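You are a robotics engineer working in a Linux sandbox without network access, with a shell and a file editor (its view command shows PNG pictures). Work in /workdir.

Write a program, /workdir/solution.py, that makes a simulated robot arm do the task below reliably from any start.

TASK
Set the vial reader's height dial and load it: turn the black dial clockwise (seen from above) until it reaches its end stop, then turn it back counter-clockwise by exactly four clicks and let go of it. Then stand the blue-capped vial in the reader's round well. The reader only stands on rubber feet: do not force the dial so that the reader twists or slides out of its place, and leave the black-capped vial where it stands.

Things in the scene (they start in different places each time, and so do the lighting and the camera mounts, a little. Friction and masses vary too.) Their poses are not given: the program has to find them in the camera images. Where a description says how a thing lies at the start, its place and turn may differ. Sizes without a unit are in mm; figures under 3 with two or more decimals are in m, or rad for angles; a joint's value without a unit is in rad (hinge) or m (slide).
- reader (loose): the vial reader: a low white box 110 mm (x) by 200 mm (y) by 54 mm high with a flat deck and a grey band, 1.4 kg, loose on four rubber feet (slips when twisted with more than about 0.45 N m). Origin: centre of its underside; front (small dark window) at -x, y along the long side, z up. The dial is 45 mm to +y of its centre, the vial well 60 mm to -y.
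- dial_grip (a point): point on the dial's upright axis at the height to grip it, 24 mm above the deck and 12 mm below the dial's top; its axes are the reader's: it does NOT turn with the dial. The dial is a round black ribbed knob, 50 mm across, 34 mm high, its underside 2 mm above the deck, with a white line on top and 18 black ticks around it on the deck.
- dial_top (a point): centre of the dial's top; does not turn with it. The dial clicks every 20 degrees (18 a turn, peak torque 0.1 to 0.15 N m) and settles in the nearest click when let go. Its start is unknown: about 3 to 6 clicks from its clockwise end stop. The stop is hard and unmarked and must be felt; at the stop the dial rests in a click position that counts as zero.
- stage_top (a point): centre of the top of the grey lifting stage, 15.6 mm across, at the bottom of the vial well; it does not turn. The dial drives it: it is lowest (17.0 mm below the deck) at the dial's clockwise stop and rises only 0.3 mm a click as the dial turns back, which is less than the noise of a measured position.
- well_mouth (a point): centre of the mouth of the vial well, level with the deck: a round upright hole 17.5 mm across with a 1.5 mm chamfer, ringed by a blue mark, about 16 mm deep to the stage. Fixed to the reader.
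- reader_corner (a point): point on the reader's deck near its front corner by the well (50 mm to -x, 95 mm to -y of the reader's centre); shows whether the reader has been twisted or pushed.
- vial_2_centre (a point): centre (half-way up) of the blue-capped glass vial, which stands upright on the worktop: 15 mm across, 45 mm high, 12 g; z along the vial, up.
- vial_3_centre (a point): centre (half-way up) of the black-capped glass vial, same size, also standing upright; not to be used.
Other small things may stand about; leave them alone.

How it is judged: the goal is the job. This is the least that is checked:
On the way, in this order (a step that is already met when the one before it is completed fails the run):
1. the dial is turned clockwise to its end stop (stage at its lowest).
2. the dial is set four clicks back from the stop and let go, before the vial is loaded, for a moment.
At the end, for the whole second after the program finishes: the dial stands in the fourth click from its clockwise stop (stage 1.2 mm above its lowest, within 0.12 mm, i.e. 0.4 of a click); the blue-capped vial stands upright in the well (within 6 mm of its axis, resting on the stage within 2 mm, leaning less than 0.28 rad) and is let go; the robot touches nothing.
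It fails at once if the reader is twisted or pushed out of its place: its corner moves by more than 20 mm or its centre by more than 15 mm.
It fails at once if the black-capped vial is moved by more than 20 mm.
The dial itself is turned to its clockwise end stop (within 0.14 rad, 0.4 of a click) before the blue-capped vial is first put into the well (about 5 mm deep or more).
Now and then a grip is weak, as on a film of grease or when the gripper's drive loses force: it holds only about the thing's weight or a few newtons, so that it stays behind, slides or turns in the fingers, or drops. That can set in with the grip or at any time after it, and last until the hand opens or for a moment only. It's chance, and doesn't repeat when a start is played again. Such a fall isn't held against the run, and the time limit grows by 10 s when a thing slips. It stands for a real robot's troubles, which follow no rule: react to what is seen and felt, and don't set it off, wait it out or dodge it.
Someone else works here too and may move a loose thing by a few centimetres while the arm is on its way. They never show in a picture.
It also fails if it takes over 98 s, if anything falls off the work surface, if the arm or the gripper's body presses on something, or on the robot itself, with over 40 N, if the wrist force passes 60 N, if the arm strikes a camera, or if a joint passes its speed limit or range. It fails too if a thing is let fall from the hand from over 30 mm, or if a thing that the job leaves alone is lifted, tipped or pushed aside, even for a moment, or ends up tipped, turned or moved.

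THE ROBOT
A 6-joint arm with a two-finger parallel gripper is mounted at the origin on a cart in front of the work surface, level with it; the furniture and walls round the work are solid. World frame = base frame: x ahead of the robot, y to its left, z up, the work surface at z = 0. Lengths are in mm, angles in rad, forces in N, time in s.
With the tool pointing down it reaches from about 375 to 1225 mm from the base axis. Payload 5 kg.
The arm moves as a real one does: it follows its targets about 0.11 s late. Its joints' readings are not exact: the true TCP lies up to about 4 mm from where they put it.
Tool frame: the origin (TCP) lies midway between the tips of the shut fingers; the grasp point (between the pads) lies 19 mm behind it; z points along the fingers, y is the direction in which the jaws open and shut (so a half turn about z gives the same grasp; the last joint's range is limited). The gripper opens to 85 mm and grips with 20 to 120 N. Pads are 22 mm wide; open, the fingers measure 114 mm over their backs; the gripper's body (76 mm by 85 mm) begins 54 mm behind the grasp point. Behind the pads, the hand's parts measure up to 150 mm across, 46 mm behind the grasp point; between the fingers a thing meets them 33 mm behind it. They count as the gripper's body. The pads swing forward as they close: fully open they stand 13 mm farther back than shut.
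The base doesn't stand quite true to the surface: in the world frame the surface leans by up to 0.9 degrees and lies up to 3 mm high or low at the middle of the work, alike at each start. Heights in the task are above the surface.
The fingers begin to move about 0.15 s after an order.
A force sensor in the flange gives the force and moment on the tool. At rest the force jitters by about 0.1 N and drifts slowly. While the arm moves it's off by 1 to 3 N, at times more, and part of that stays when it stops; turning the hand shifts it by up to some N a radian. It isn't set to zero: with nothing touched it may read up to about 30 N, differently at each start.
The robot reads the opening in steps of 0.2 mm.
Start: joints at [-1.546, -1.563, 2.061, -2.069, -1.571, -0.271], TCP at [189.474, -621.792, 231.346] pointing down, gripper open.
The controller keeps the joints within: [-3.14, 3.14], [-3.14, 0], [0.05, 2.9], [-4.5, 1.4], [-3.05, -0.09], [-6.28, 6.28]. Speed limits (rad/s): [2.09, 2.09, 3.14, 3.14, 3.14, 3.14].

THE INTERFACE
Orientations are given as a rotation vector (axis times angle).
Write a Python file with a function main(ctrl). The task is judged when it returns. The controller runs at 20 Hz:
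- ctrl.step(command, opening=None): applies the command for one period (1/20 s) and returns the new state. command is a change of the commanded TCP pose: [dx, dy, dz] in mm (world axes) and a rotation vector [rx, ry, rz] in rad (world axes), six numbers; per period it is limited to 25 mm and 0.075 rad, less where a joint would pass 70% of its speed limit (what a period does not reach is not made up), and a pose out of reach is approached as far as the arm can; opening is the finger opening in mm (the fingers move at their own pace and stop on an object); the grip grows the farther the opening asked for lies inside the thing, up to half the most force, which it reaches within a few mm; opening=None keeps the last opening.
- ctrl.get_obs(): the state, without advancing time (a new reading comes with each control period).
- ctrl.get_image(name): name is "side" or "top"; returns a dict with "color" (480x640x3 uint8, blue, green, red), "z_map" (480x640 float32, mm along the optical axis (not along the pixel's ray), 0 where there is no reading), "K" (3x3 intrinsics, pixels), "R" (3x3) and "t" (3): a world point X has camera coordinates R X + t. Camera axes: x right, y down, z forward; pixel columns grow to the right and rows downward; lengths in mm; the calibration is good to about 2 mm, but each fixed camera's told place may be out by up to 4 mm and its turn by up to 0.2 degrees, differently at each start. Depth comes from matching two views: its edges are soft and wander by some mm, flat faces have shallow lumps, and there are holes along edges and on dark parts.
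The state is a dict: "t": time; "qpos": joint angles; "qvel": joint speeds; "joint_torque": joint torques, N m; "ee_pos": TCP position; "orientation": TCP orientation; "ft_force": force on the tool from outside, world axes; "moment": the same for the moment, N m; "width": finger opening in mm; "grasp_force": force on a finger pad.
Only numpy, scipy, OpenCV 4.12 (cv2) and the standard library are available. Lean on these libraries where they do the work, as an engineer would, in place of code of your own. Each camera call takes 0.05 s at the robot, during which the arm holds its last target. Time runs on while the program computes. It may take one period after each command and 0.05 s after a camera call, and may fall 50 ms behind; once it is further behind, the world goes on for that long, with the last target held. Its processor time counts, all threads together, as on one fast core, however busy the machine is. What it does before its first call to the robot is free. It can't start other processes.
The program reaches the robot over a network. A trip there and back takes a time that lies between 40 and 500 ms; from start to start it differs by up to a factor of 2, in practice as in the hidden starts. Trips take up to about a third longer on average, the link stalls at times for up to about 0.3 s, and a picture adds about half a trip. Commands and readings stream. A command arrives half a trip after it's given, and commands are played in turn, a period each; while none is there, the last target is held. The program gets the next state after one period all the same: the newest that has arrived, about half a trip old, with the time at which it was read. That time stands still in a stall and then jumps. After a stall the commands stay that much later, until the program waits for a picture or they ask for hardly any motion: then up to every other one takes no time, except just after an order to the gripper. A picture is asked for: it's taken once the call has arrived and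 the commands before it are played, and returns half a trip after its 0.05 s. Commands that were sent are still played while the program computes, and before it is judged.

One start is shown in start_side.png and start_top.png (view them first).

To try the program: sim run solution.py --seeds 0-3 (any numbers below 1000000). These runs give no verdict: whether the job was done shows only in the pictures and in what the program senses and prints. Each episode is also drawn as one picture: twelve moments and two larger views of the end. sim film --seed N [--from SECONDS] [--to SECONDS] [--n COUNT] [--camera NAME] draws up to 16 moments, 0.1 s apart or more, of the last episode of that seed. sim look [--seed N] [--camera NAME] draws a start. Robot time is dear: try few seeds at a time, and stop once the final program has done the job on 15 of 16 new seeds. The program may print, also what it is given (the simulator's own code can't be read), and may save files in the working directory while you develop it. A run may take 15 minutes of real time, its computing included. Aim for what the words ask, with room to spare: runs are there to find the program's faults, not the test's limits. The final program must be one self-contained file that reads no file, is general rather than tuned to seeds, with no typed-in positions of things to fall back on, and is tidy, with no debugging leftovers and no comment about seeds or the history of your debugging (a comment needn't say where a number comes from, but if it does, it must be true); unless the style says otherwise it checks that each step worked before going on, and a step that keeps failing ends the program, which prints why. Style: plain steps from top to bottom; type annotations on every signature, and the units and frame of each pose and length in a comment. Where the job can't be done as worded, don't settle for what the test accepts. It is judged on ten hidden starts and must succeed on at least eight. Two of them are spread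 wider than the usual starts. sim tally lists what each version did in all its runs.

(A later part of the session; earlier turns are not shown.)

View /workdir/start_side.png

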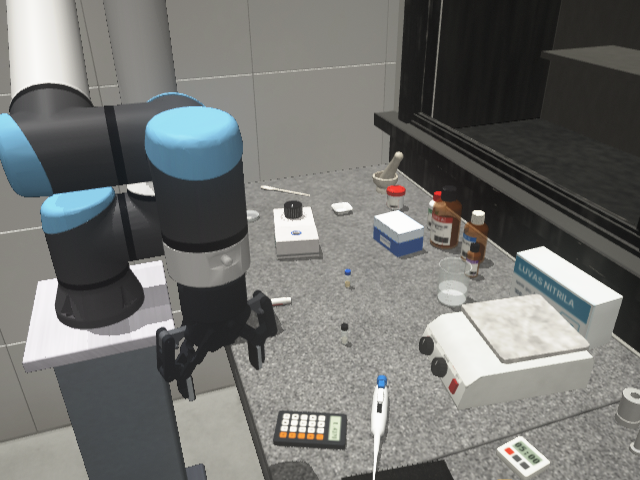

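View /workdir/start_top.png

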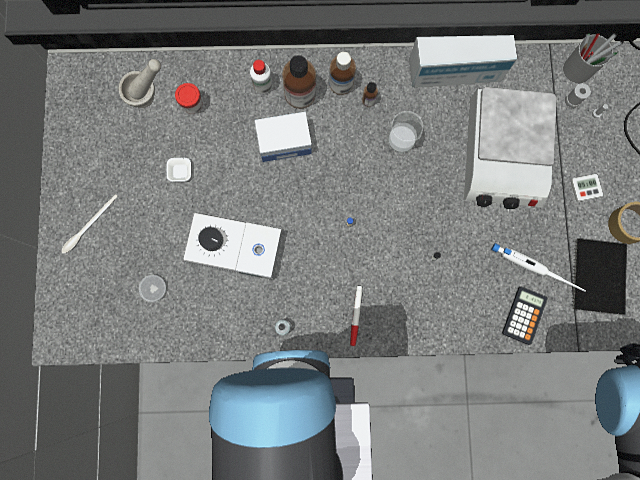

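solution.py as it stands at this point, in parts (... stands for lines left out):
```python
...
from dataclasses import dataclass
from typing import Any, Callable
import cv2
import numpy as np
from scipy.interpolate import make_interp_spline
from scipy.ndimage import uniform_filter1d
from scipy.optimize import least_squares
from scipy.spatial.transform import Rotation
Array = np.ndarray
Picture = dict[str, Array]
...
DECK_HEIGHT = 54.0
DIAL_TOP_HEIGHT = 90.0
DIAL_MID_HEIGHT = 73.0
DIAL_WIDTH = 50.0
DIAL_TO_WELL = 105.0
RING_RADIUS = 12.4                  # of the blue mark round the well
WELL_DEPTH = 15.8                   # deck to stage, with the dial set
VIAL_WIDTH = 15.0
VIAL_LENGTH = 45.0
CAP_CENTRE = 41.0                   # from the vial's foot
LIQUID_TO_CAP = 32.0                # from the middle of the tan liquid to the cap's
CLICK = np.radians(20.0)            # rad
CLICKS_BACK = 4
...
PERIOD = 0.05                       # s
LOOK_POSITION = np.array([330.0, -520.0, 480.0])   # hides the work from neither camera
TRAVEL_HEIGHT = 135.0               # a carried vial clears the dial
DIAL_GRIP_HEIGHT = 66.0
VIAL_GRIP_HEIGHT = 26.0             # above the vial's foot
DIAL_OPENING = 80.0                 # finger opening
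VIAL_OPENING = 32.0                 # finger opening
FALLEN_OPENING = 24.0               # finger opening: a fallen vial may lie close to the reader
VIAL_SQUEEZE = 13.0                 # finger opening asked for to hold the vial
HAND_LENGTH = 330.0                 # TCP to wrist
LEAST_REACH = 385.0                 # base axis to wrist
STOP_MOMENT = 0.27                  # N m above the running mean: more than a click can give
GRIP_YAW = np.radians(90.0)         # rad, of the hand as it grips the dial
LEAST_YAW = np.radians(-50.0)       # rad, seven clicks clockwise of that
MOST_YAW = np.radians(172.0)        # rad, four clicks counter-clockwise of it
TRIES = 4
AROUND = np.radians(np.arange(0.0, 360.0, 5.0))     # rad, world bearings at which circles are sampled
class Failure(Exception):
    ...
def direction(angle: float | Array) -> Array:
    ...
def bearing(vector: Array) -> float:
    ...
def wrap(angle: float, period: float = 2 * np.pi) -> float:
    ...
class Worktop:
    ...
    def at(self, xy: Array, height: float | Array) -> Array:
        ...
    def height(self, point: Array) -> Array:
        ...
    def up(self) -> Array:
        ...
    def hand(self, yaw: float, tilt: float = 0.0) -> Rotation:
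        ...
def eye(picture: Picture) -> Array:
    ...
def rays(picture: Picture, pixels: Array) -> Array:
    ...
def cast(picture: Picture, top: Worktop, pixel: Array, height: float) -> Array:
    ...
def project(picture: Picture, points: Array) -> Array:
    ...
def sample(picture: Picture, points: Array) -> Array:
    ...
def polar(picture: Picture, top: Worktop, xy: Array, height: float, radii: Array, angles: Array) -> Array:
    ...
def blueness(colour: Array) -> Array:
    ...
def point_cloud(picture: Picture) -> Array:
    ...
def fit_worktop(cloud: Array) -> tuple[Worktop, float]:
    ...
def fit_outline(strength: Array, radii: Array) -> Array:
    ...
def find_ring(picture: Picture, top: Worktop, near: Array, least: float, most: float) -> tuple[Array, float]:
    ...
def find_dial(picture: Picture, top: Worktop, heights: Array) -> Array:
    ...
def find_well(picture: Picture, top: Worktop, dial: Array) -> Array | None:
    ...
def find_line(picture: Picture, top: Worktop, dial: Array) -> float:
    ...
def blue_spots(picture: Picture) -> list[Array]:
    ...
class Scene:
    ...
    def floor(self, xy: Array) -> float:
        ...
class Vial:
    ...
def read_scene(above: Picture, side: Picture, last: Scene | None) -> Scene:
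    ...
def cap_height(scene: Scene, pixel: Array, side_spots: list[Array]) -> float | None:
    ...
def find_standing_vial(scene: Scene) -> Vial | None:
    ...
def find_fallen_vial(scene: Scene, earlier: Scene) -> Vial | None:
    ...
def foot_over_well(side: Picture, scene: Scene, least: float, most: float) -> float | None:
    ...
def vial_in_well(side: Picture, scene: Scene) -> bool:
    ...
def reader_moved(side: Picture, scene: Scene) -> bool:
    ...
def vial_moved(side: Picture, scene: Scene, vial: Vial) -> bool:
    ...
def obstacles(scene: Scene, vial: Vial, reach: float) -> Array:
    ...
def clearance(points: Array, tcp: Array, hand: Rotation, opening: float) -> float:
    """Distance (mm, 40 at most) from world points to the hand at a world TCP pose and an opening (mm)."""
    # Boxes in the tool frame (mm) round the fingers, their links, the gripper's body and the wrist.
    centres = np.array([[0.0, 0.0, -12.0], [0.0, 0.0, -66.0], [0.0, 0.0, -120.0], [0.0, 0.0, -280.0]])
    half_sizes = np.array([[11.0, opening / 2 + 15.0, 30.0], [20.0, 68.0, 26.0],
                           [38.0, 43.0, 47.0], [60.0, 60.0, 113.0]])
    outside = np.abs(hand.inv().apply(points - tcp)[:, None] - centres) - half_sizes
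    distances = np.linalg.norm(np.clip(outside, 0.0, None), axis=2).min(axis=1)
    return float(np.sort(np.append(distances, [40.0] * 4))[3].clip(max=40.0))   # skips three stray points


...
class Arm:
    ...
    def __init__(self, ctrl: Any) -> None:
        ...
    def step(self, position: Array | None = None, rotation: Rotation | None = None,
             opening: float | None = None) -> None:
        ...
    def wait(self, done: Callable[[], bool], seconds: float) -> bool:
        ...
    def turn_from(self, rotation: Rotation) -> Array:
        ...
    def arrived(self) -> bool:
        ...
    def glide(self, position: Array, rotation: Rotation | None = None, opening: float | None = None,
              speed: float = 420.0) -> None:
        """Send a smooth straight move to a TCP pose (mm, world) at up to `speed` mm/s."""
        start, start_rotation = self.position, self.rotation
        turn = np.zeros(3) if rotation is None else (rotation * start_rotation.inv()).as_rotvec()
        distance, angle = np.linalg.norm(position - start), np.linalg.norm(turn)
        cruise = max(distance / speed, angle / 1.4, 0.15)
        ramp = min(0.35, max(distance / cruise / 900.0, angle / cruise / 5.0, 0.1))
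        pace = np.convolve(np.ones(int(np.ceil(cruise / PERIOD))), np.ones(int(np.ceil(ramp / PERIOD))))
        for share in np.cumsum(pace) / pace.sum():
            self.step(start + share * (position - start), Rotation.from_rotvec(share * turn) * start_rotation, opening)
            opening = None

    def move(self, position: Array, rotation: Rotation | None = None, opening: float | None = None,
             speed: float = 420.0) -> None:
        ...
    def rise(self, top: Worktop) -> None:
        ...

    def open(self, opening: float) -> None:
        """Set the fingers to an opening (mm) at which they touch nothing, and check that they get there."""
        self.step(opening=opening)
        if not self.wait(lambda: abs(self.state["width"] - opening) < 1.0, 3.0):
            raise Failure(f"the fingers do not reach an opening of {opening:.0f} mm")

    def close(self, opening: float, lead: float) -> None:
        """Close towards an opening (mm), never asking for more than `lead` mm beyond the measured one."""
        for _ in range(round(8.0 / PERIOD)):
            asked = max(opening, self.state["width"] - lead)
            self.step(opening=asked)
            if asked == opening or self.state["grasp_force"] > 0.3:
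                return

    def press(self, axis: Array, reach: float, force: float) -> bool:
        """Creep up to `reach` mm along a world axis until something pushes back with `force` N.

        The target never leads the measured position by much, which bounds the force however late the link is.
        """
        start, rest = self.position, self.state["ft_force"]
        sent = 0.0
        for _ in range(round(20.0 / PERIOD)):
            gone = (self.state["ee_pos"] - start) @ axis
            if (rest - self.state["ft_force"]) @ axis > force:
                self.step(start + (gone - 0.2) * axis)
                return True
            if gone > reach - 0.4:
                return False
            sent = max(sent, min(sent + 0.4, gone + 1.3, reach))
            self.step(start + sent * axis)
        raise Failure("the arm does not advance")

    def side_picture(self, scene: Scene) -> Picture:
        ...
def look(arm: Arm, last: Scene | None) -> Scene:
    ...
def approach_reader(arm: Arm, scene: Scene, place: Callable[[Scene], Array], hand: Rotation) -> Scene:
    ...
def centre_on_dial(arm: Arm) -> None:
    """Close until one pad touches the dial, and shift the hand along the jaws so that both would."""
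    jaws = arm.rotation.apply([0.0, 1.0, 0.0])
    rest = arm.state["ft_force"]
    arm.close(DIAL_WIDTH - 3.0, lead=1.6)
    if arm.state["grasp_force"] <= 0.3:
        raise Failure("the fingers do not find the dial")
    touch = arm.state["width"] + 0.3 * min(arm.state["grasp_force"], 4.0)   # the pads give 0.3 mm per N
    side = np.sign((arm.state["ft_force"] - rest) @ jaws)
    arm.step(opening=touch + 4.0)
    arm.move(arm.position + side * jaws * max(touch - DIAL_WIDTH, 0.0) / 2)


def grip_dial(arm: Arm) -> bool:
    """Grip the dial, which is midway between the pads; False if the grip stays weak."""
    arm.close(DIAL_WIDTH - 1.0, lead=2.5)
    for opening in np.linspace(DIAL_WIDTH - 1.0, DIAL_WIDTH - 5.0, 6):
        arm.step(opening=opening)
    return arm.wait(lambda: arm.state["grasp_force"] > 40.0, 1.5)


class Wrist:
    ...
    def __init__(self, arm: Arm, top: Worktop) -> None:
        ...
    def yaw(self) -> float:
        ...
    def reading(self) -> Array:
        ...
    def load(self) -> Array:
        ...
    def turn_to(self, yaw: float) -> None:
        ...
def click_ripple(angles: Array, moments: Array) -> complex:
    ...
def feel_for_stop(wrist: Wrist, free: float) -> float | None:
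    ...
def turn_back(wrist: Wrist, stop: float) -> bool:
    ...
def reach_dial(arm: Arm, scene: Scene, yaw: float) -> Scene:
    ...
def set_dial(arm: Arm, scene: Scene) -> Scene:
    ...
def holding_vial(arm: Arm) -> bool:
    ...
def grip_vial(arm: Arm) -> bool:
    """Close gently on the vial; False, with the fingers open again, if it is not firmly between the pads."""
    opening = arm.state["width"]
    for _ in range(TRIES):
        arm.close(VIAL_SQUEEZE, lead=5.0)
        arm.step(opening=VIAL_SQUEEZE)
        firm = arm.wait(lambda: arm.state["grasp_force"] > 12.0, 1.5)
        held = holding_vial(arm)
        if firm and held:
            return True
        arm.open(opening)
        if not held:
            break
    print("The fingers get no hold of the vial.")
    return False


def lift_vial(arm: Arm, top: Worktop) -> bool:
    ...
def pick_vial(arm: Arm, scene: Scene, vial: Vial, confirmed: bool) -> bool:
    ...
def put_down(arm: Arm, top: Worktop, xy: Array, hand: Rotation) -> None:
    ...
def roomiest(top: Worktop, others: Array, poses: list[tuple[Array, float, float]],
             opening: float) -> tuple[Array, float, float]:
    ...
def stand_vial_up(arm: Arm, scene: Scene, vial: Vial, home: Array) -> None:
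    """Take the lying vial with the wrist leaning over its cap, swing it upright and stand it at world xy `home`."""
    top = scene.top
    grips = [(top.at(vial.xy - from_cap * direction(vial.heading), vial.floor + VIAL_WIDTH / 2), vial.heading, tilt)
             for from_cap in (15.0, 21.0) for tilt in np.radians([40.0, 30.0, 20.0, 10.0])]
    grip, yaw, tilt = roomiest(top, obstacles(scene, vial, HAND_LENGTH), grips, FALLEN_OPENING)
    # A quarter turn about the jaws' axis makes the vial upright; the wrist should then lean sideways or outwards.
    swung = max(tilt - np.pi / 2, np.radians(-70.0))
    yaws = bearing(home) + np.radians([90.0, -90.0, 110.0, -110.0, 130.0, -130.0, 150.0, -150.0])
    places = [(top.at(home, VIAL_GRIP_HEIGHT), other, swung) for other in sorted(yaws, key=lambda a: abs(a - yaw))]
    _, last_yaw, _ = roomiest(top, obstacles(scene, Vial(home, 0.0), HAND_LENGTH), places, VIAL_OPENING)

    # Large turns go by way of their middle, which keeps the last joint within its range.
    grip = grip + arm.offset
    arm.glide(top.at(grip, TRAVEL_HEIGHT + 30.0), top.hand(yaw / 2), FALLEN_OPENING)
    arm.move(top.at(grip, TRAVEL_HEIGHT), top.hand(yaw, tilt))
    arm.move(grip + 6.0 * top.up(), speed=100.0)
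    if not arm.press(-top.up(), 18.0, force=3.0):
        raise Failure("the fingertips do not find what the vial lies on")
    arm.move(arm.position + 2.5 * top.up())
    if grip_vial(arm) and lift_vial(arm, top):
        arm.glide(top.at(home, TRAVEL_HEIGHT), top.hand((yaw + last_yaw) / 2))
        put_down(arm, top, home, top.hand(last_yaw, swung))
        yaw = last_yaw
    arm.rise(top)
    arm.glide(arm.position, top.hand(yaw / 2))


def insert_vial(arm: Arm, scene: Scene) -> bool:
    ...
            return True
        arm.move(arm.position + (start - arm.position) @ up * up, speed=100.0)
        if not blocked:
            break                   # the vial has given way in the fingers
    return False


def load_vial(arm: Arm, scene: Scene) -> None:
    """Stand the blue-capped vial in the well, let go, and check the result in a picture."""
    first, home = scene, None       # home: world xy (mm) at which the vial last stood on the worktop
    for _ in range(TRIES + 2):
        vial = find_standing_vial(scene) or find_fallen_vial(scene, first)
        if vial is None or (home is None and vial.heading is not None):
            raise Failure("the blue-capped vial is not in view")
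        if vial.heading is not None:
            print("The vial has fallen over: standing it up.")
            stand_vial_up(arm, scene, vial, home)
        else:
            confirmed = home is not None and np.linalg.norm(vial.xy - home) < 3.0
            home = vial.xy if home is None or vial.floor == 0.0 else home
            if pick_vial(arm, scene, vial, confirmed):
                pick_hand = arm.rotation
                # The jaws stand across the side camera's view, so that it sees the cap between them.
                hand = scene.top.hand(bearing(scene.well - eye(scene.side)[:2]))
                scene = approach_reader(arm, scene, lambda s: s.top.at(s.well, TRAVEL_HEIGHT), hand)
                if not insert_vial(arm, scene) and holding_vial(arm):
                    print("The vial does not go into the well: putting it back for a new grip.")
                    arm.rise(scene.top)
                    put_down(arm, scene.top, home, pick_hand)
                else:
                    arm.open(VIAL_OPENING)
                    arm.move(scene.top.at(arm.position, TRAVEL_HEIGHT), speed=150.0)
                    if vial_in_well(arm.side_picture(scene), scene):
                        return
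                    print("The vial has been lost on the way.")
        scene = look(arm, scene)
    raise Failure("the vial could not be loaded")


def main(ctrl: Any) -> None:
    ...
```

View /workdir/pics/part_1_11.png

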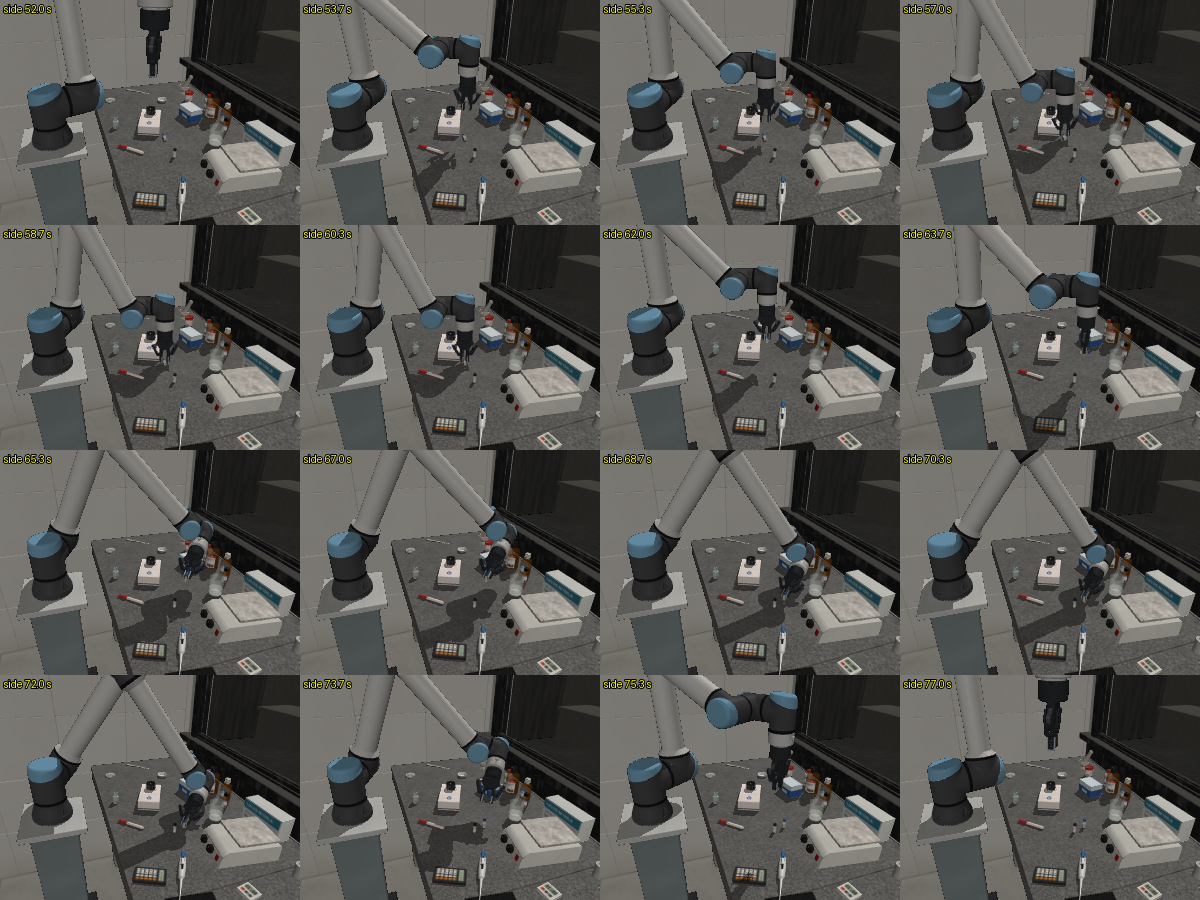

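```bash
cd /workdir; python3 - <<'E'
s=open('solution.py').read()
def rep(a,b):
    global s
    assert s.count(a)==1,a
    s=s.replace(a,b)
def between(a,b,new):
    global s
    s=s[:s.index(a)]+new+s[s.index(b):]
rep('''        distance, angle = np.linalg.norm(position - start), np.linalg.norm(turn)
''','''        distance = np.linalg.norm(position - start)
        angle = np.linalg.norm(turn * [1.6, 1.6, 1.0])      # leaning the hand swings the whole arm
''')
between("    def close(self","    def press(",'''    def close_until_touch(self, opening: float, lead: float) -> bool:
        """Close towards an opening (mm), asking for `lead` mm less than the measured one; True if a pad touches."""
        for _ in range(round(15.0 / PERIOD)):
            if self.state["grasp_force"] > 0.3:
                return True
            if self.state["width"] < opening + 0.3:
                break
            self.step(opening=max(opening, self.state["width"] - lead))
        return False

    def squeeze(self, opening: float, pace: float) -> None:
        """Close from the measured opening to a smaller one (mm), by `pace` mm a period."""
        for asked in np.arange(self.state["width"], opening, -pace):
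            self.step(opening=asked)
        self.step(opening=opening)

''')
rep('''    arm.close(DIAL_WIDTH - 3.0, lead=1.6)
    if arm.state["grasp_force"] <= 0.3:
''','''    if not arm.close_until_touch(DIAL_WIDTH - 3.0, lead=1.6):
''')
rep('''    arm.close(DIAL_WIDTH - 1.0, lead=2.5)
    for opening in np.linspace(DIAL_WIDTH - 1.0, DIAL_WIDTH - 5.0, 6):
        arm.step(opening=opening)
''','''    arm.squeeze(DIAL_WIDTH - 5.0, pace=0.7)
''')
rep('''        arm.close(VIAL_SQUEEZE, lead=5.0)
        arm.step(opening=VIAL_SQUEEZE)
''','''        arm.squeeze(VIAL_SQUEEZE, pace=1.3)
''')
rep('''    arm.move(grip + 6.0 * top.up(), speed=100.0)
    if not arm.press(-top.up(), 18.0, force=3.0):
''','''    arm.move(top.at(grip, vial.floor + PAD_WIDTH / 2 * np.sin(tilt) + 4.0), speed=120.0)
    if not arm.press(-top.up(), 12.0, force=3.0):
''')
rep("HAND_LENGTH = 330.0","PAD_WIDTH = 22.0\nHAND_LENGTH = 330.0")
rep("[[11.0, opening / 2","[[PAD_WIDTH / 2, opening / 2")
between("def load_vial(","def main(",'''def place_vial(arm: Arm, scene: Scene, home: Array) -> tuple[bool, Scene]:
    """Carry the held vial to the well, put it in and let go; True if a picture then shows it there.

    A vial that will not go in is put back on the worktop at the world xy `home` (mm).
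    """
    top, picked_with = scene.top, arm.rotation
    # The jaws stand across the side camera's view, so that it sees the cap between them.
    hand = top.hand(bearing(scene.well - eye(scene.side)[:2]))
    scene = approach_reader(arm, scene, lambda s: top.at(s.well, TRAVEL_HEIGHT), hand)
    if not insert_vial(arm, scene) and holding_vial(arm):
        print("The vial does not go into the well: putting it back for a new grip.")
        arm.rise(top)
        put_down(arm, top, home, picked_with)
        return False, scene
    arm.open(VIAL_OPENING)
    arm.move(top.at(arm.position, TRAVEL_HEIGHT), speed=150.0)
    if vial_in_well(arm.side_picture(scene), scene):
        return True, scene
    print("The vial has been lost on the way.")
    return False, scene


def load_vial(arm: Arm, scene: Scene) -> None:
    """Stand the blue-capped vial in the well, starting afresh from a new look whenever a step fails."""
    first, vial = scene, find_standing_vial(scene)
    if vial is None:
        raise Failure("the blue-capped vial is not in view")
    home, confirmed = vial.xy, False    # home: world xy (mm) at which the vial last stood on the worktop
    for _ in range(TRIES + 2):
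        if vial.heading is not None:
            print("The vial has fallen over: standing it up.")
            stand_vial_up(arm, scene, vial, home)
        elif pick_vial(arm, scene, vial, confirmed):
            loaded, scene = place_vial(arm, scene, home)
            if loaded:
                return
        scene = look(arm, scene)
        vial = find_standing_vial(scene) or find_fallen_vial(scene, first)
        if vial is None:
            raise Failure("the blue-capped vial is no longer in view")
        confirmed = bool(np.linalg.norm(vial.xy - home) < 3.0)
        if vial.heading is None and vial.floor == 0.0:
            home = vial.xy
    raise Failure("the vial could not be loaded")


''')
open('solution.py','w').write(s)
E
cat solution.py; awk 'length>120' solution.py
```

```text
"""Set the vial reader's dial four clicks back from its stop, then load the blue-capped vial.

Lengths are in mm, angles in rad, forces in N and moments in N m. Positions are in the world
(robot base) frame unless a comment says otherwise; a "height" is measured from the worktop.
"""
from dataclasses import dataclass
from typing import Any, Callable

import cv2
import numpy as np
from scipy.interpolate import make_interp_spline
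from scipy.ndimage import uniform_filter1d
from scipy.optimize import least_squares
from scipy.spatial.transform import Rotation

Array = np.ndarray
Picture = dict[str, Array]

# The things: sizes and heights in mm.
DECK_HEIGHT = 54.0
DIAL_TOP_HEIGHT = 90.0
DIAL_MID_HEIGHT = 73.0
DIAL_WIDTH = 50.0
DIAL_TO_WELL = 105.0
RING_RADIUS = 12.4                  # of the blue mark round the well
WELL_DEPTH = 15.8                   # deck to stage, with the dial set
VIAL_WIDTH = 15.0
VIAL_LENGTH = 45.0
CAP_CENTRE = 41.0                   # from the vial's foot
LIQUID_TO_CAP = 32.0                # from the middle of the tan liquid to the cap's
CLICK = np.radians(20.0)            # rad
CLICKS_BACK = 4

# The hand: positions and heights of the TCP, in mm.
PERIOD = 0.05                       # s
LOOK_POSITION = np.array([330.0, -520.0, 480.0])   # hides the work from neither camera
TRAVEL_HEIGHT = 135.0               # a carried vial clears the dial
DIAL_GRIP_HEIGHT = 66.0
VIAL_GRIP_HEIGHT = 26.0             # above the vial's foot
DIAL_OPENING = 80.0                 # finger opening
VIAL_OPENING = 32.0                 # finger opening
FALLEN_OPENING = 24.0               # finger opening: a fallen vial may lie close to the reader
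VIAL_SQUEEZE = 13.0                 # finger opening asked for to hold the vial
PAD_WIDTH = 22.0
HAND_LENGTH = 330.0                 # TCP to wrist
LEAST_REACH = 385.0                 # base axis to wrist
STOP_MOMENT = 0.27                  # N m above the running mean: more than a click can give
GRIP_YAW = np.radians(90.0)         # rad, of the hand as it grips the dial
LEAST_YAW = np.radians(-50.0)       # rad, seven clicks clockwise of that
MOST_YAW = np.radians(172.0)        # rad, four clicks counter-clockwise of it
TRIES = 4

AROUND = np.radians(np.arange(0.0, 360.0, 5.0))     # rad, world bearings at which circles are sampled


class Failure(Exception):
    """A step that cannot be completed; the message says why."""


def direction(angle: float | Array) -> Array:
    """Unit vector(s) in the world xy plane at an angle (rad) from x."""
    return np.stack([np.cos(angle), np.sin(angle)], axis=-1)


def bearing(vector: Array) -> float:
    """Angle (rad) of a world vector from x, about z."""
    return float(np.arctan2(vector[1], vector[0]))


def wrap(angle: float, period: float = 2 * np.pi) -> float:
    """The angle (rad) brought to within half a period of zero."""
    return (angle + period / 2) % period - period / 2


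@dataclass
class Worktop:
    """The work surface, z = slope . (xy - middle), in mm in the world frame."""
    slope: Array
    middle: Array

    def at(self, xy: Array, height: float | Array) -> Array:
        """World point(s) at a height (mm) above the surface."""
        xy = np.asarray(xy)[..., :2]
        z = (xy - self.middle) @ self.slope + height
        return np.concatenate([np.broadcast_to(xy, z.shape + (2,)), z[..., None]], axis=-1)

    def height(self, point: Array) -> Array:
        """Height (mm) of world point(s) above the surface."""
        return point[..., 2] - (point[..., :2] - self.middle) @ self.slope

    def up(self) -> Array:
        """Unit normal, world frame."""
        normal = np.append(-self.slope, 1.0)
        return normal / np.linalg.norm(normal)

    def hand(self, yaw: float, tilt: float = 0.0) -> Rotation:
        """World orientation of the hand pointing at the surface, its x axis at `yaw` (rad).

        A positive `tilt` (rad, about the jaws' axis) leans the wrist towards `yaw`.
        """
        lean = Rotation.from_rotvec(np.cross([0.0, 0.0, 1.0], self.up()))
        return lean * Rotation.from_euler("xyz", [np.pi, tilt, yaw])


# ---------------------------------------------------------------- seeing

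def eye(picture: Picture) -> Array:
    """The camera's centre (mm, world)."""
    return -picture["t"] @ picture["R"]


def rays(picture: Picture, pixels: Array) -> Array:
    """World directions through pixels (column, row), scaled to 1 mm along the optical axis."""
    ones = np.ones(pixels.shape[:-1] + (1,))
    return np.concatenate([pixels, ones], axis=-1) @ (np.linalg.inv(picture["K"]).T @ picture["R"])


def cast(picture: Picture, top: Worktop, pixel: Array, height: float) -> Array:
    """World xy (mm) at which a pixel's ray is at the given height."""
    start, ray = eye(picture), rays(picture, pixel)
    above = top.height(start)
    return (start + ray * (height - above) / (top.height(start + ray) - above))[:2]


def project(picture: Picture, points: Array) -> Array:
    """Pixels (column, row) of world points (mm)."""
    image = (points @ picture["R"].T + picture["t"]) @ picture["K"].T
    return image[..., :2] / image[..., 2:]


def sample(picture: Picture, points: Array) -> Array:
    """Colours (blue, green, red) seen at a 2-D grid of world points (mm)."""
    pixels = project(picture, points).astype(np.float32)
    return cv2.remap(picture["color"], pixels, None, cv2.INTER_LINEAR).astype(np.float32)


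def polar(picture: Picture, top: Worktop, xy: Array, height: float, radii: Array, angles: Array) -> Array:
    """Colours on level circles (rows: radii in mm, columns: angles in rad) about a world xy."""
    return sample(picture, top.at(xy + radii[:, None, None] * direction(angles), height))


def blueness(colour: Array) -> Array:
    """About 0 for grey and 0.5 for the cap, in light as in shade; negative for warm colours."""
    blue, red = colour[..., 0].astype(np.float32), colour[..., 2].astype(np.float32)
    return (blue - red) / (blue + red + 30.0)


def point_cloud(picture: Picture) -> Array:
    """World point (mm) of each pixel; NaN where there is no depth."""
    rows, columns = np.indices(picture["z_map"].shape)
    depth = np.where(picture["z_map"] > 0, picture["z_map"], np.nan)
    return eye(picture) + rays(picture, np.stack([columns, rows], axis=-1)) * depth[..., None]


def fit_worktop(cloud: Array) -> tuple[Worktop, float]:
    """The worktop's lean, and the height (mm) at which the depth map wrongly puts it."""
    points = cloud[::5, ::5].reshape(-1, 3)
    points = points[np.abs(points[:, 2]) < 25.0]
    if len(points) < 500:
        raise Failure("the worktop is not in view")
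    middle = np.median(points[:, :2], axis=0)
    terms = np.column_stack([points[:, :2] - middle, np.ones(len(points))])
    plane = least_squares(lambda p: terms @ p - points[:, 2], np.zeros(3), loss="cauchy", f_scale=3.0).x
    return Worktop(plane[:2], middle), float(plane[2])


def fit_outline(strength: Array, radii: Array) -> Array:
    """Offset (mm, world xy) of the centre of the ridge that runs round a polar picture over `radii` (mm)."""
    weight = np.clip(strength - 0.5 * strength.max(axis=0), 0.0, None) + 1e-9
    radius = radii @ weight / weight.sum(axis=0)
    terms = np.column_stack([direction(AROUND), np.ones(len(AROUND)), direction(2 * AROUND)])
    guess = np.array([0.0, 0.0, np.median(radius), 0.0, 0.0])
    return least_squares(lambda p: terms @ p - radius, guess, lambda p: terms, loss="cauchy", f_scale=0.5).x[:2]


def find_ring(picture: Picture, top: Worktop, near: Array, least: float, most: float) -> tuple[Array, float]:
    """World xy (mm) and contrast of the well's blue ring, between `least` and `most` mm from `near`."""
    half, reach = 19, int(most)
    steps = np.arange(-reach - half, reach + half + 1.0)
    colour = sample(picture, top.at(near + np.stack(np.meshgrid(steps, steps), axis=-1), DECK_HEIGHT))
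    radius = np.hypot(*np.mgrid[-half:half + 1, -half:half + 1])
    on = np.abs(radius - RING_RADIUS) < 2.0
    off = (np.abs(radius - RING_RADIUS) > 5.0) & (radius <= half)
    template = (on / on.sum() - off / off.sum()).astype(np.float32)
    score = cv2.matchTemplate(np.clip(blueness(colour), 0.0, 0.3), template, cv2.TM_CCORR)
    distance = np.hypot(*np.mgrid[-reach:reach + 1, -reach:reach + 1])
    _, contrast, _, place = cv2.minMaxLoc(score, ((distance >= least) & (distance <= most)).astype(np.uint8))
    return near + np.array(place) - reach, contrast


def find_dial(picture: Picture, top: Worktop, heights: Array) -> Array:
    """World xy (mm) of the dial's axis: a dark patch as high as the dial, with white deck all round."""
    brightness = picture["color"].max(axis=2)
    # Pixels without depth count as dial: dark parts leave holes.
    knob = ~(heights < DECK_HEIGHT + 12.0) & ~(heights > DIAL_TOP_HEIGHT + 20.0) & (brightness < 110)
    knob = cv2.morphologyEx(knob.astype(np.uint8), cv2.MORPH_CLOSE, np.ones((3, 3), np.uint8))
    _, _, stats, centres = cv2.connectedComponentsWithStats(knob)
    found = []
    for area, pixel in zip(stats[1:, cv2.CC_STAT_AREA], centres[1:]):
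        if 150 < area < 800:
            xy = cast(picture, top, pixel, DIAL_MID_HEIGHT)
            deck = polar(picture, top, xy, DECK_HEIGHT, np.array([38.0, 43.0]), AROUND)
            found.append((np.percentile(deck.min(axis=2), 30), xy))
    whiteness, dial = max(found, key=lambda entry: entry[0], default=(0.0, None))
    if whiteness < 1.15 * np.median(brightness):
        raise Failure("the dial is not in view")
    radii = np.arange(18.0, 36.0, 0.25)
    for _ in range(3):
        grey = polar(picture, top, dial, DIAL_MID_HEIGHT, radii, AROUND).mean(axis=2)
        dial = dial + fit_outline(np.gradient(grey, axis=0) / (grey + 60.0), radii)
    return dial


def find_well(picture: Picture, top: Worktop, dial: Array) -> Array | None:
    """World xy (mm) of the well's axis, given the dial's; None if its ring is not clearly seen."""
    well, contrast = find_ring(picture, top, dial, DIAL_TO_WELL - 3.0, DIAL_TO_WELL + 3.0)
    radii = np.arange(8.0, 17.0, 0.25)
    for _ in range(2):
        well = well + fit_outline(blueness(polar(picture, top, well, DECK_HEIGHT, radii, AROUND)), radii)
    return well if contrast > 0.06 and abs(np.linalg.norm(well - dial) - DIAL_TO_WELL) < 2.0 else None


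def find_line(picture: Picture, top: Worktop, dial: Array) -> float:
    """World bearing (rad) of the white line on the dial at world xy `dial`."""
    angles = np.radians(np.arange(360.0))
    grey = polar(picture, top, dial, DIAL_TOP_HEIGHT, np.arange(9.0, 20.0), angles).mean(axis=(0, 2))
    return bearing(np.clip(grey - (np.median(grey) + grey.max()) / 2, 0.0, None) @ direction(angles))


def blue_spots(picture: Picture) -> list[Array]:
    """Centres (column, row) of the small, compact, strongly blue patches in a picture."""
    blue = blueness(picture["color"])
    solid = cv2.morphologyEx((blue > 0.22).astype(np.uint8), cv2.MORPH_OPEN, np.ones((3, 3), np.uint8))
    _, labels, stats, _ = cv2.connectedComponentsWithStats(solid)
    spots = []
    for label, (left, upper, width, height, area) in enumerate(stats):
        if area <= 160 and max(width, height) <= 16 and area > 0.5 * width * height:
            box = np.s_[upper:upper + height, left:left + width]
            moments = cv2.moments(np.where(labels[box] == label, blue[box], 0.0).astype(np.float32))
            spots.append(np.array([left + moments["m10"] / moments["m00"], upper + moments["m01"] / moments["m00"]]))
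    return spots


@dataclass
class Scene:
    """What the cameras show from the look position; places in mm in the world, as the top camera has it."""
    top: Worktop
    above: Picture
    side: Picture
    side_shift: Array               # added to the side camera's translation, makes it agree with the top one
    cloud: Array                    # world point of each pixel of `above`
    heights: Array                  # of each pixel of `above`
    dial: Array                     # xy
    well: Array                     # xy
    line: float                     # rad, the dial's white line against the reader's long axis

    def floor(self, xy: Array) -> float:
        """Height (mm) of what a thing at a world xy rests on: the reader's deck or the worktop."""
        along = (self.well - self.dial) / DIAL_TO_WELL
        offset = xy - (self.dial + 45.0 * along)
        on_deck = abs(offset @ along) < 100.0 and abs(offset @ [-along[1], along[0]]) < 55.0
        return DECK_HEIGHT if on_deck else 0.0


@dataclass
class Vial:
    """The blue-capped vial; mm in the world, as the top camera has it."""
    xy: Array                       # of its cap
    floor: float                    # height of what it rests on
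    heading: float | None = None    # rad, bearing from foot to cap if it lies; None if it stands


def read_scene(above: Picture, side: Picture, last: Scene | None) -> Scene:
    """Find the reader. The first scene also fits the worktop and lines the side camera up on the well."""
    cloud = point_cloud(above)
    top, depth_error = fit_worktop(cloud)
    heights = top.height(cloud) - depth_error
    top = top if last is None else last.top
    dial = find_dial(above, top, heights)
    well = find_well(above, top, dial)
    if well is None and last is not None and np.linalg.norm(dial - last.dial) < 2.0:
        well = last.well            # a dropped vial may cover the ring
    if well is None:
        raise Failure("the well is not in view")
    if last is None:
        well_from_side, _ = find_ring(side, top, well, 0.0, 25.0)
        shift = side["R"] @ (top.at(well_from_side, 0.0) - top.at(well, 0.0))
    else:
        shift = last.side_shift
    line = wrap(find_line(above, top, dial) - bearing(well - dial))
    return Scene(top, above, {**side, "t": side["t"] + shift}, shift, cloud, heights, dial, well, line)


def cap_height(scene: Scene, pixel: Array, side_spots: list[Array]) -> float | None:
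    """Height (mm) of a blue spot of the top picture by triangulation; None if the side picture lacks it."""
    ray, base = rays(scene.above, pixel), eye(scene.side) - eye(scene.above)
    height, least_miss = None, 7.0
    for spot in side_spots:
        both = np.column_stack([ray, -rays(scene.side, spot)])
        lengths = np.linalg.lstsq(both, base, rcond=None)[0]
        miss = np.linalg.norm(both @ lengths - base)
        found = float(scene.top.height(eye(scene.above) + lengths[0] * ray))
        if miss < least_miss and -10.0 < found < DECK_HEIGHT + VIAL_LENGTH + 10.0:
            height, least_miss = found, miss
    return height


def find_standing_vial(scene: Scene) -> Vial | None:
    """The lone blue spot that is a vial's height above the bare worktop or the deck."""
    white = 1.45 * np.median(scene.above["color"][::4, ::4])
    side_spots = blue_spots(scene.side)
    found = []
    for pixel in blue_spots(scene.above):
        height = cap_height(scene, pixel, side_spots)
        # From above, the cap's top is seen more than its side.
< truncated lines 316-597 >
...ent about the dial's axis (N m), as the sensor gives them."""
        return np.append(self.arm.state["ft_force"][:2], self.arm.state["moment"] @ self.top.up())

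    def load(self) -> Array:
        """The reading less its zero."""
        return self.reading() - self.zero(np.clip(self.yaw(), *self.range))

    def turn_to(self, yaw: float) -> None:
        """Command a yaw (rad) for one period, and give way sideways so that the reader is not pushed."""
        sideways = np.append(self.load()[:2], 0.0)
        self.arm.step(self.arm.position + 0.003 * sideways, self.top.hand(yaw))   # mm per N


def click_ripple(angles: Array, moments: Array) -> complex:
    """Size (N m) and phase of the clicks in the moments that resisted a turn through `angles` (rad).

    The dial rests in a click wherever the angle times 2 pi / CLICK equals the phase.
    """
    phase = 2 * np.pi * angles / CLICK
    terms = np.column_stack([np.sin(phase), -np.cos(phase), np.ones(len(phase))])
    return complex(*np.linalg.lstsq(terms, moments, rcond=None)[0][:2])


def feel_for_stop(wrist: Wrist, free: float) -> float | None:
    """Turn the gripped dial clockwise to its stop, which is at least `free` rad away.

    Returns the angle turned (rad), or None if the dial slips in the fingers. The stop can only be at a
    click, so near a click the target leads the measured angle by too little to twist the reader.
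    """
    creep, stride, margin, spacing = np.radians([0.8, 7.0, 3.0, 0.5])
    angles, moments = np.zeros(1), np.array([wrist.load()[2]])   # evenly spaced along the turn
    sent = 0.0
    for _ in range(round(45.0 / PERIOD)):
        angle, moment = GRIP_YAW - wrist.yaw(), wrist.load()[2]
        if moment - np.median(moments[angles > angle - CLICK]) > STOP_MOMENT:
            wrist.turn_to(GRIP_YAW - angle + creep / 2)
            return angle
        passed = np.arange(angles[-1] + spacing, angle, spacing)
        moments = np.append(moments, np.interp(passed, [angles[-1], angle], [moments[-1], moment]))
        angles = np.append(angles, passed)
        safe = free
        if angle > 1.25 * CLICK:
            recent = angles > angle - 1.5 * CLICK
            ripple = click_ripple(angles[recent], moments[recent])
            if abs(ripple) < 0.025 or GRIP_YAW - angle < LEAST_YAW:
                return None
            past_click = wrap(angle - np.angle(ripple) * CLICK / (2 * np.pi), CLICK)
            if abs(past_click) > margin:
                safe = max(safe, angle + (-past_click) % CLICK - margin)
        sent = max(sent, min(sent + 0.025, angle + np.clip(safe - angle, creep, stride)))
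        wrist.turn_to(GRIP_YAW - sent)
    raise Failure("the hand does not turn")


def turn_back(wrist: Wrist, stop: float) -> bool:
    """Turn the gripped dial back from its stop, at the yaw `stop` (rad); True if each click is felt in its place."""
    goal = CLICKS_BACK * CLICK
    felt = {}                       # angle (rad): resisting moment (N m); a stalled link repeats a reading
    sent = angle = 0.0
    for _ in range(round(25.0 / PERIOD)):
        sent = max(sent, min(sent + 0.018, angle + np.radians(6.0), goal))
        wrist.turn_to(stop + sent)
        angle = wrist.yaw() - stop
        if angle > np.radians(1.5):
            felt[round(angle, 2)] = -wrist.load()[2]
        if angle > goal - 0.01:
            angles, moments = np.array(list(felt.items())).T
            clicks = [angles // CLICK == number for number in range(CLICKS_BACK)]
            return all(click_ripple(angles[click], moments[click]).real > 0.03 for click in clicks)
    raise Failure("the hand does not turn")


def reach_dial(arm: Arm, scene: Scene, yaw: float) -> Scene:
    """Bring the open fingers down round the dial, with the hand at a yaw (rad)."""
    arm.step(opening=DIAL_OPENING)
    scene = approach_reader(arm, scene, lambda s: s.top.at(s.dial, DIAL_TOP_HEIGHT + 20.0), scene.top.hand(yaw))
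    arm.move(scene.top.at(scene.dial, DIAL_GRIP_HEIGHT) + arm.offset, speed=100.0)
    return scene


def set_dial(arm: Arm, scene: Scene) -> Scene:
    """Turn the dial to its stop and four clicks back, let go, and check the result in a picture."""
    # Centring on the dial in two directions also tells how far the arm and the top camera disagree.
    scene = reach_dial(arm, scene, LEAST_YAW + np.pi / 2)
    for yaw in (LEAST_YAW + np.pi / 2, LEAST_YAW):
        arm.move(arm.position, scene.top.hand(yaw), DIAL_WIDTH + 23.0)
        arm.open(DIAL_WIDTH + 23.0)
        centre_on_dial(arm)
    arm.offset = arm.position - scene.top.at(scene.dial, DIAL_GRIP_HEIGHT)
    arm.open(DIAL_WIDTH + 5.0)
    wrist = Wrist(arm, scene.top)

    free, line = 2 * CLICK, scene.line          # the stop is about three clicks away at least
    for _ in range(TRIES + 1):
        arm.move(scene.top.at(scene.dial, DIAL_GRIP_HEIGHT) + arm.offset, scene.top.hand(GRIP_YAW))
        turned = feel_for_stop(wrist, free) if grip_dial(arm) else None
        clicked = turned is not None and turn_back(wrist, GRIP_YAW - turned)
        arm.open(DIAL_WIDTH + 8.0)
        if not clicked:
            print("The dial slipped in the fingers: gripping it again.")
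            free, line = 0.0, None              # the line's place no longer follows from the hand's turns
            continue
        scene = look(arm, scene)
        error = 0.0 if line is None else wrap(scene.line - (line - turned + CLICKS_BACK * CLICK))
        if abs(error) < 0.6 * CLICK:
            return scene
        print("The dial's line is not where the hand turned it: setting it again.")
        free, line = max((CLICKS_BACK - 1) * CLICK - abs(error), 0.0), scene.line
        scene = reach_dial(arm, scene, GRIP_YAW)
        arm.open(DIAL_WIDTH + 5.0)
    raise Failure("the dial does not follow the hand")


# ---------------------------------------------------------------- the vial

def holding_vial(arm: Arm) -> bool:
    """Whether something as thick as the vial is between the pads."""
    width = arm.state["width"]
    return bool(width < VIAL_WIDTH + 3.0 and (arm.state["grasp_force"] > 0.0 or width > VIAL_SQUEEZE + 0.3))


def grip_vial(arm: Arm) -> bool:
    """Close gently on the vial; False, with the fingers open again, if it is not firmly between the pads."""
    opening = arm.state["width"]
    for _ in range(TRIES):
        arm.squeeze(VIAL_SQUEEZE, pace=1.3)
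        firm = arm.wait(lambda: arm.state["grasp_force"] > 12.0, 1.5)
        held = holding_vial(arm)
        if firm and held:
            return True
        arm.open(opening)
        if not held:
            break
    print("The fingers get no hold of the vial.")
    return False


def lift_vial(arm: Arm, top: Worktop) -> bool:
    """Raise the gripped vial to the travel height; False, with the fingers open, if it stays behind."""
    arm.move(top.at(arm.position, TRAVEL_HEIGHT), speed=150.0)
    if holding_vial(arm):
        return True
    print("The vial stayed behind.")
    arm.open(VIAL_OPENING)
    return False


def pick_vial(arm: Arm, scene: Scene, vial: Vial, confirmed: bool) -> bool:
    """Grip the standing vial and lift it; False if it is not in the hand, or has moved and is not `confirmed`.

    Where there is room it is gripped twice, crosswise, which leaves it on the hand's axis.
    """
    top = scene.top
    grip = top.at(vial.xy, vial.floor + VIAL_GRIP_HEIGHT)
    others = obstacles(scene, vial, 130.0)
    yaws = np.radians(np.arange(-90.0, 90.0, 10.0))
    room = np.array([clearance(others, grip, top.hand(yaw), VIAL_OPENING) for yaw in yaws])
    pairs = room.reshape(2, -1).min(axis=0)
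    yaws = yaws.reshape(2, -1)[:, np.argmax(pairs)] if pairs.max() > 7.0 else [yaws[np.argmax(room)]]
    grip = grip + arm.offset
    hover = grip + 55.0 * top.up()
    arm.glide(top.at(grip, TRAVEL_HEIGHT), top.hand(yaws[0]), VIAL_OPENING)
    arm.move(hover)
    if not confirmed and vial_moved(arm.side_picture(scene), scene, vial):
        print("The vial seems to have been moved.")
        return False
    for number, yaw in enumerate(yaws):
        if number > 0:
            arm.open(VIAL_OPENING)
            arm.glide(hover, speed=200.0)
            arm.glide(hover, top.hand(yaw))
        arm.move(grip, speed=150.0)
        if not grip_vial(arm):
            return False
    return lift_vial(arm, top)


def put_down(arm: Arm, top: Worktop, xy: Array, hand: Rotation) -> None:
    """Stand the held vial on the worktop at a world xy (mm), with the hand as given, and let go."""
    arm.move(top.at(xy, TRAVEL_HEIGHT) + arm.offset, hand)
    arm.move(top.at(xy, VIAL_GRIP_HEIGHT + 6.0) + arm.offset, speed=150.0)
    arm.press(-top.up(), 20.0, force=3.0)
    arm.open(VIAL_OPENING)


def roomiest(top: Worktop, others: Array, poses: list[tuple[Array, float, float]],
             opening: float) -> tuple[Array, float, float]:
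    """The first pose (TCP in mm in the world, yaw and tilt in rad) with ample room, else the one with the most."""
    best, most = None, 0.0
    for tcp, yaw, tilt in poses:
        if np.linalg.norm(tcp[:2] + HAND_LENGTH * np.sin(tilt) * direction(yaw)) > LEAST_REACH:
            room = clearance(others, tcp, top.hand(yaw, tilt), opening)
            if room > 12.0:
                return tcp, yaw, tilt
            if room > most:
                best, most = (tcp, yaw, tilt), room
    if best is None:
        raise Failure("there is no room to stand the fallen vial up")
    return best


def stand_vial_up(arm: Arm, scene: Scene, vial: Vial, home: Array) -> None:
    """Take the lying vial with the wrist leaning over its cap, swing it upright and stand it at world xy `home`."""
    top = scene.top
    grips = [(top.at(vial.xy - from_cap * direction(vial.heading), vial.floor + VIAL_WIDTH / 2), vial.heading, tilt)
             for from_cap in (15.0, 21.0) for tilt in np.radians([40.0, 30.0, 20.0, 10.0])]
    grip, yaw, tilt = roomiest(top, obstacles(scene, vial, HAND_LENGTH), grips, FALLEN_OPENING)
    # A quarter turn about the jaws' axis makes the vial upright; the wrist should then lean sideways or outwards.
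    swung = max(tilt - np.pi / 2, np.radians(-70.0))
    yaws = bearing(home) + np.radians([90.0, -90.0, 110.0, -110.0, 130.0, -130.0, 150.0, -150.0])
    places = [(top.at(home, VIAL_GRIP_HEIGHT), other, swung) for other in sorted(yaws, key=lambda a: abs(a - yaw))]
    _, last_yaw, _ = roomiest(top, obstacles(scene, Vial(home, 0.0), HAND_LENGTH), places, VIAL_OPENING)

    # Large turns go by way of their middle, which keeps the last joint within its range.
    grip = grip + arm.offset
    arm.glide(top.at(grip, TRAVEL_HEIGHT + 30.0), top.hand(yaw / 2), FALLEN_OPENING)
    arm.move(top.at(grip, TRAVEL_HEIGHT), top.hand(yaw, tilt))
    arm.move(top.at(grip, vial.floor + PAD_WIDTH / 2 * np.sin(tilt) + 4.0), speed=120.0)
    if not arm.press(-top.up(), 12.0, force=3.0):
        raise Failure("the fingertips do not find what the vial lies on")
    arm.move(arm.position + 2.5 * top.up())
    if grip_vial(arm) and lift_vial(arm, top):
        arm.glide(top.at(home, TRAVEL_HEIGHT), top.hand((yaw + last_yaw) / 2))
        put_down(arm, top, home, top.hand(last_yaw, swung))
        yaw = last_yaw
    arm.rise(top)
    arm.glide(arm.position, top.hand(yaw / 2))


def insert_vial(arm: Arm, scene: Scene) -> bool:
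    """Lower the vial, held over the well, until it rests on the stage; False if it does not get there."""
    up = scene.top.up()
    foot = foot_over_well(arm.side_picture(scene), scene, DECK_HEIGHT + 25.0, TRAVEL_HEIGHT - 15.0)
    slid = 0.0 if foot is None else max(TRAVEL_HEIGHT - VIAL_GRIP_HEIGHT - foot, 0.0)   # mm, down in the fingers
    start = scene.top.at(scene.well, DECK_HEIGHT + VIAL_GRIP_HEIGHT + slid + 3.0) + arm.offset
    # Shifts (mm, tool frame) to try; the vial's place is least sure along the pads (x).
    for shift in [(0.0, 0.0), (3.0, 0.0), (-3.0, 0.0), (0.0, 3.0), (0.0, -3.0), (6.0, 0.0), (-6.0, 0.0)]:
        if not holding_vial(arm):
            break
        arm.move(start + arm.rotation.apply([*shift, 0.0]), speed=100.0)
        blocked = arm.press(-up, slid + WELL_DEPTH + 6.0, force=7.0)
        if vial_in_well(arm.side_picture(scene), scene):
            return True
        arm.move(arm.position + (start - arm.position) @ up * up, speed=100.0)
        if not blocked:
            break                   # the vial has given way in the fingers
    return False


def place_vial(arm: Arm, scene: Scene, home: Array) -> tuple[bool, Scene]:
    """Carry the held vial to the well, put it in and let go; True if a picture then shows it there.

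    A vial that will not go in is put back on the worktop at the world xy `home` (mm).
    """
    top, picked_with = scene.top, arm.rotation
    # The jaws stand across the side camera's view, so that it sees the cap between them.
    hand = top.hand(bearing(scene.well - eye(scene.side)[:2]))
    scene = approach_reader(arm, scene, lambda s: top.at(s.well, TRAVEL_HEIGHT), hand)
    if not insert_vial(arm, scene) and holding_vial(arm):
        print("The vial does not go into the well: putting it back for a new grip.")
        arm.rise(top)
        put_down(arm, top, home, picked_with)
        return False, scene
    arm.open(VIAL_OPENING)
    arm.move(top.at(arm.position, TRAVEL_HEIGHT), speed=150.0)
    if vial_in_well(arm.side_picture(scene), scene):
        return True, scene
    print("The vial has been lost on the way.")
    return False, scene


def load_vial(arm: Arm, scene: Scene) -> None:
    """Stand the blue-capped vial in the well, starting afresh from a new look whenever a step fails."""
    first, vial = scene, find_standing_vial(scene)
    if vial is None:
        raise Failure("the blue-capped vial is not in view")
    home, confirmed = vial.xy, False    # home: world xy (mm) at which the vial last stood on the worktop
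    for _ in range(TRIES + 2):
        if vial.heading is not None:
            print("The vial has fallen over: standing it up.")
            stand_vial_up(arm, scene, vial, home)
        elif pick_vial(arm, scene, vial, confirmed):
            loaded, scene = place_vial(arm, scene, home)
            if loaded:
                return
        scene = look(arm, scene)
        vial = find_standing_vial(scene) or find_fallen_vial(scene, first)
        if vial is None:
            raise Failure("the blue-capped vial is no longer in view")
        confirmed = bool(np.linalg.norm(vial.xy - home) < 3.0)
        if vial.heading is None and vial.floor == 0.0:
            home = vial.xy
    raise Failure("the vial could not be loaded")


def main(ctrl: Any) -> None:
    """Do the job, or print why it had to be given up."""
    cv2.setNumThreads(1)
    arm = Arm(ctrl)
    try:
        scene = look(arm, None)
        scene = set_dial(arm, scene)
        load_vial(arm, scene)
        print("Done: the dial is set and the vial stands in the well.")
    except Failure as failure:
        print(f"Given up: {failure}.")
```

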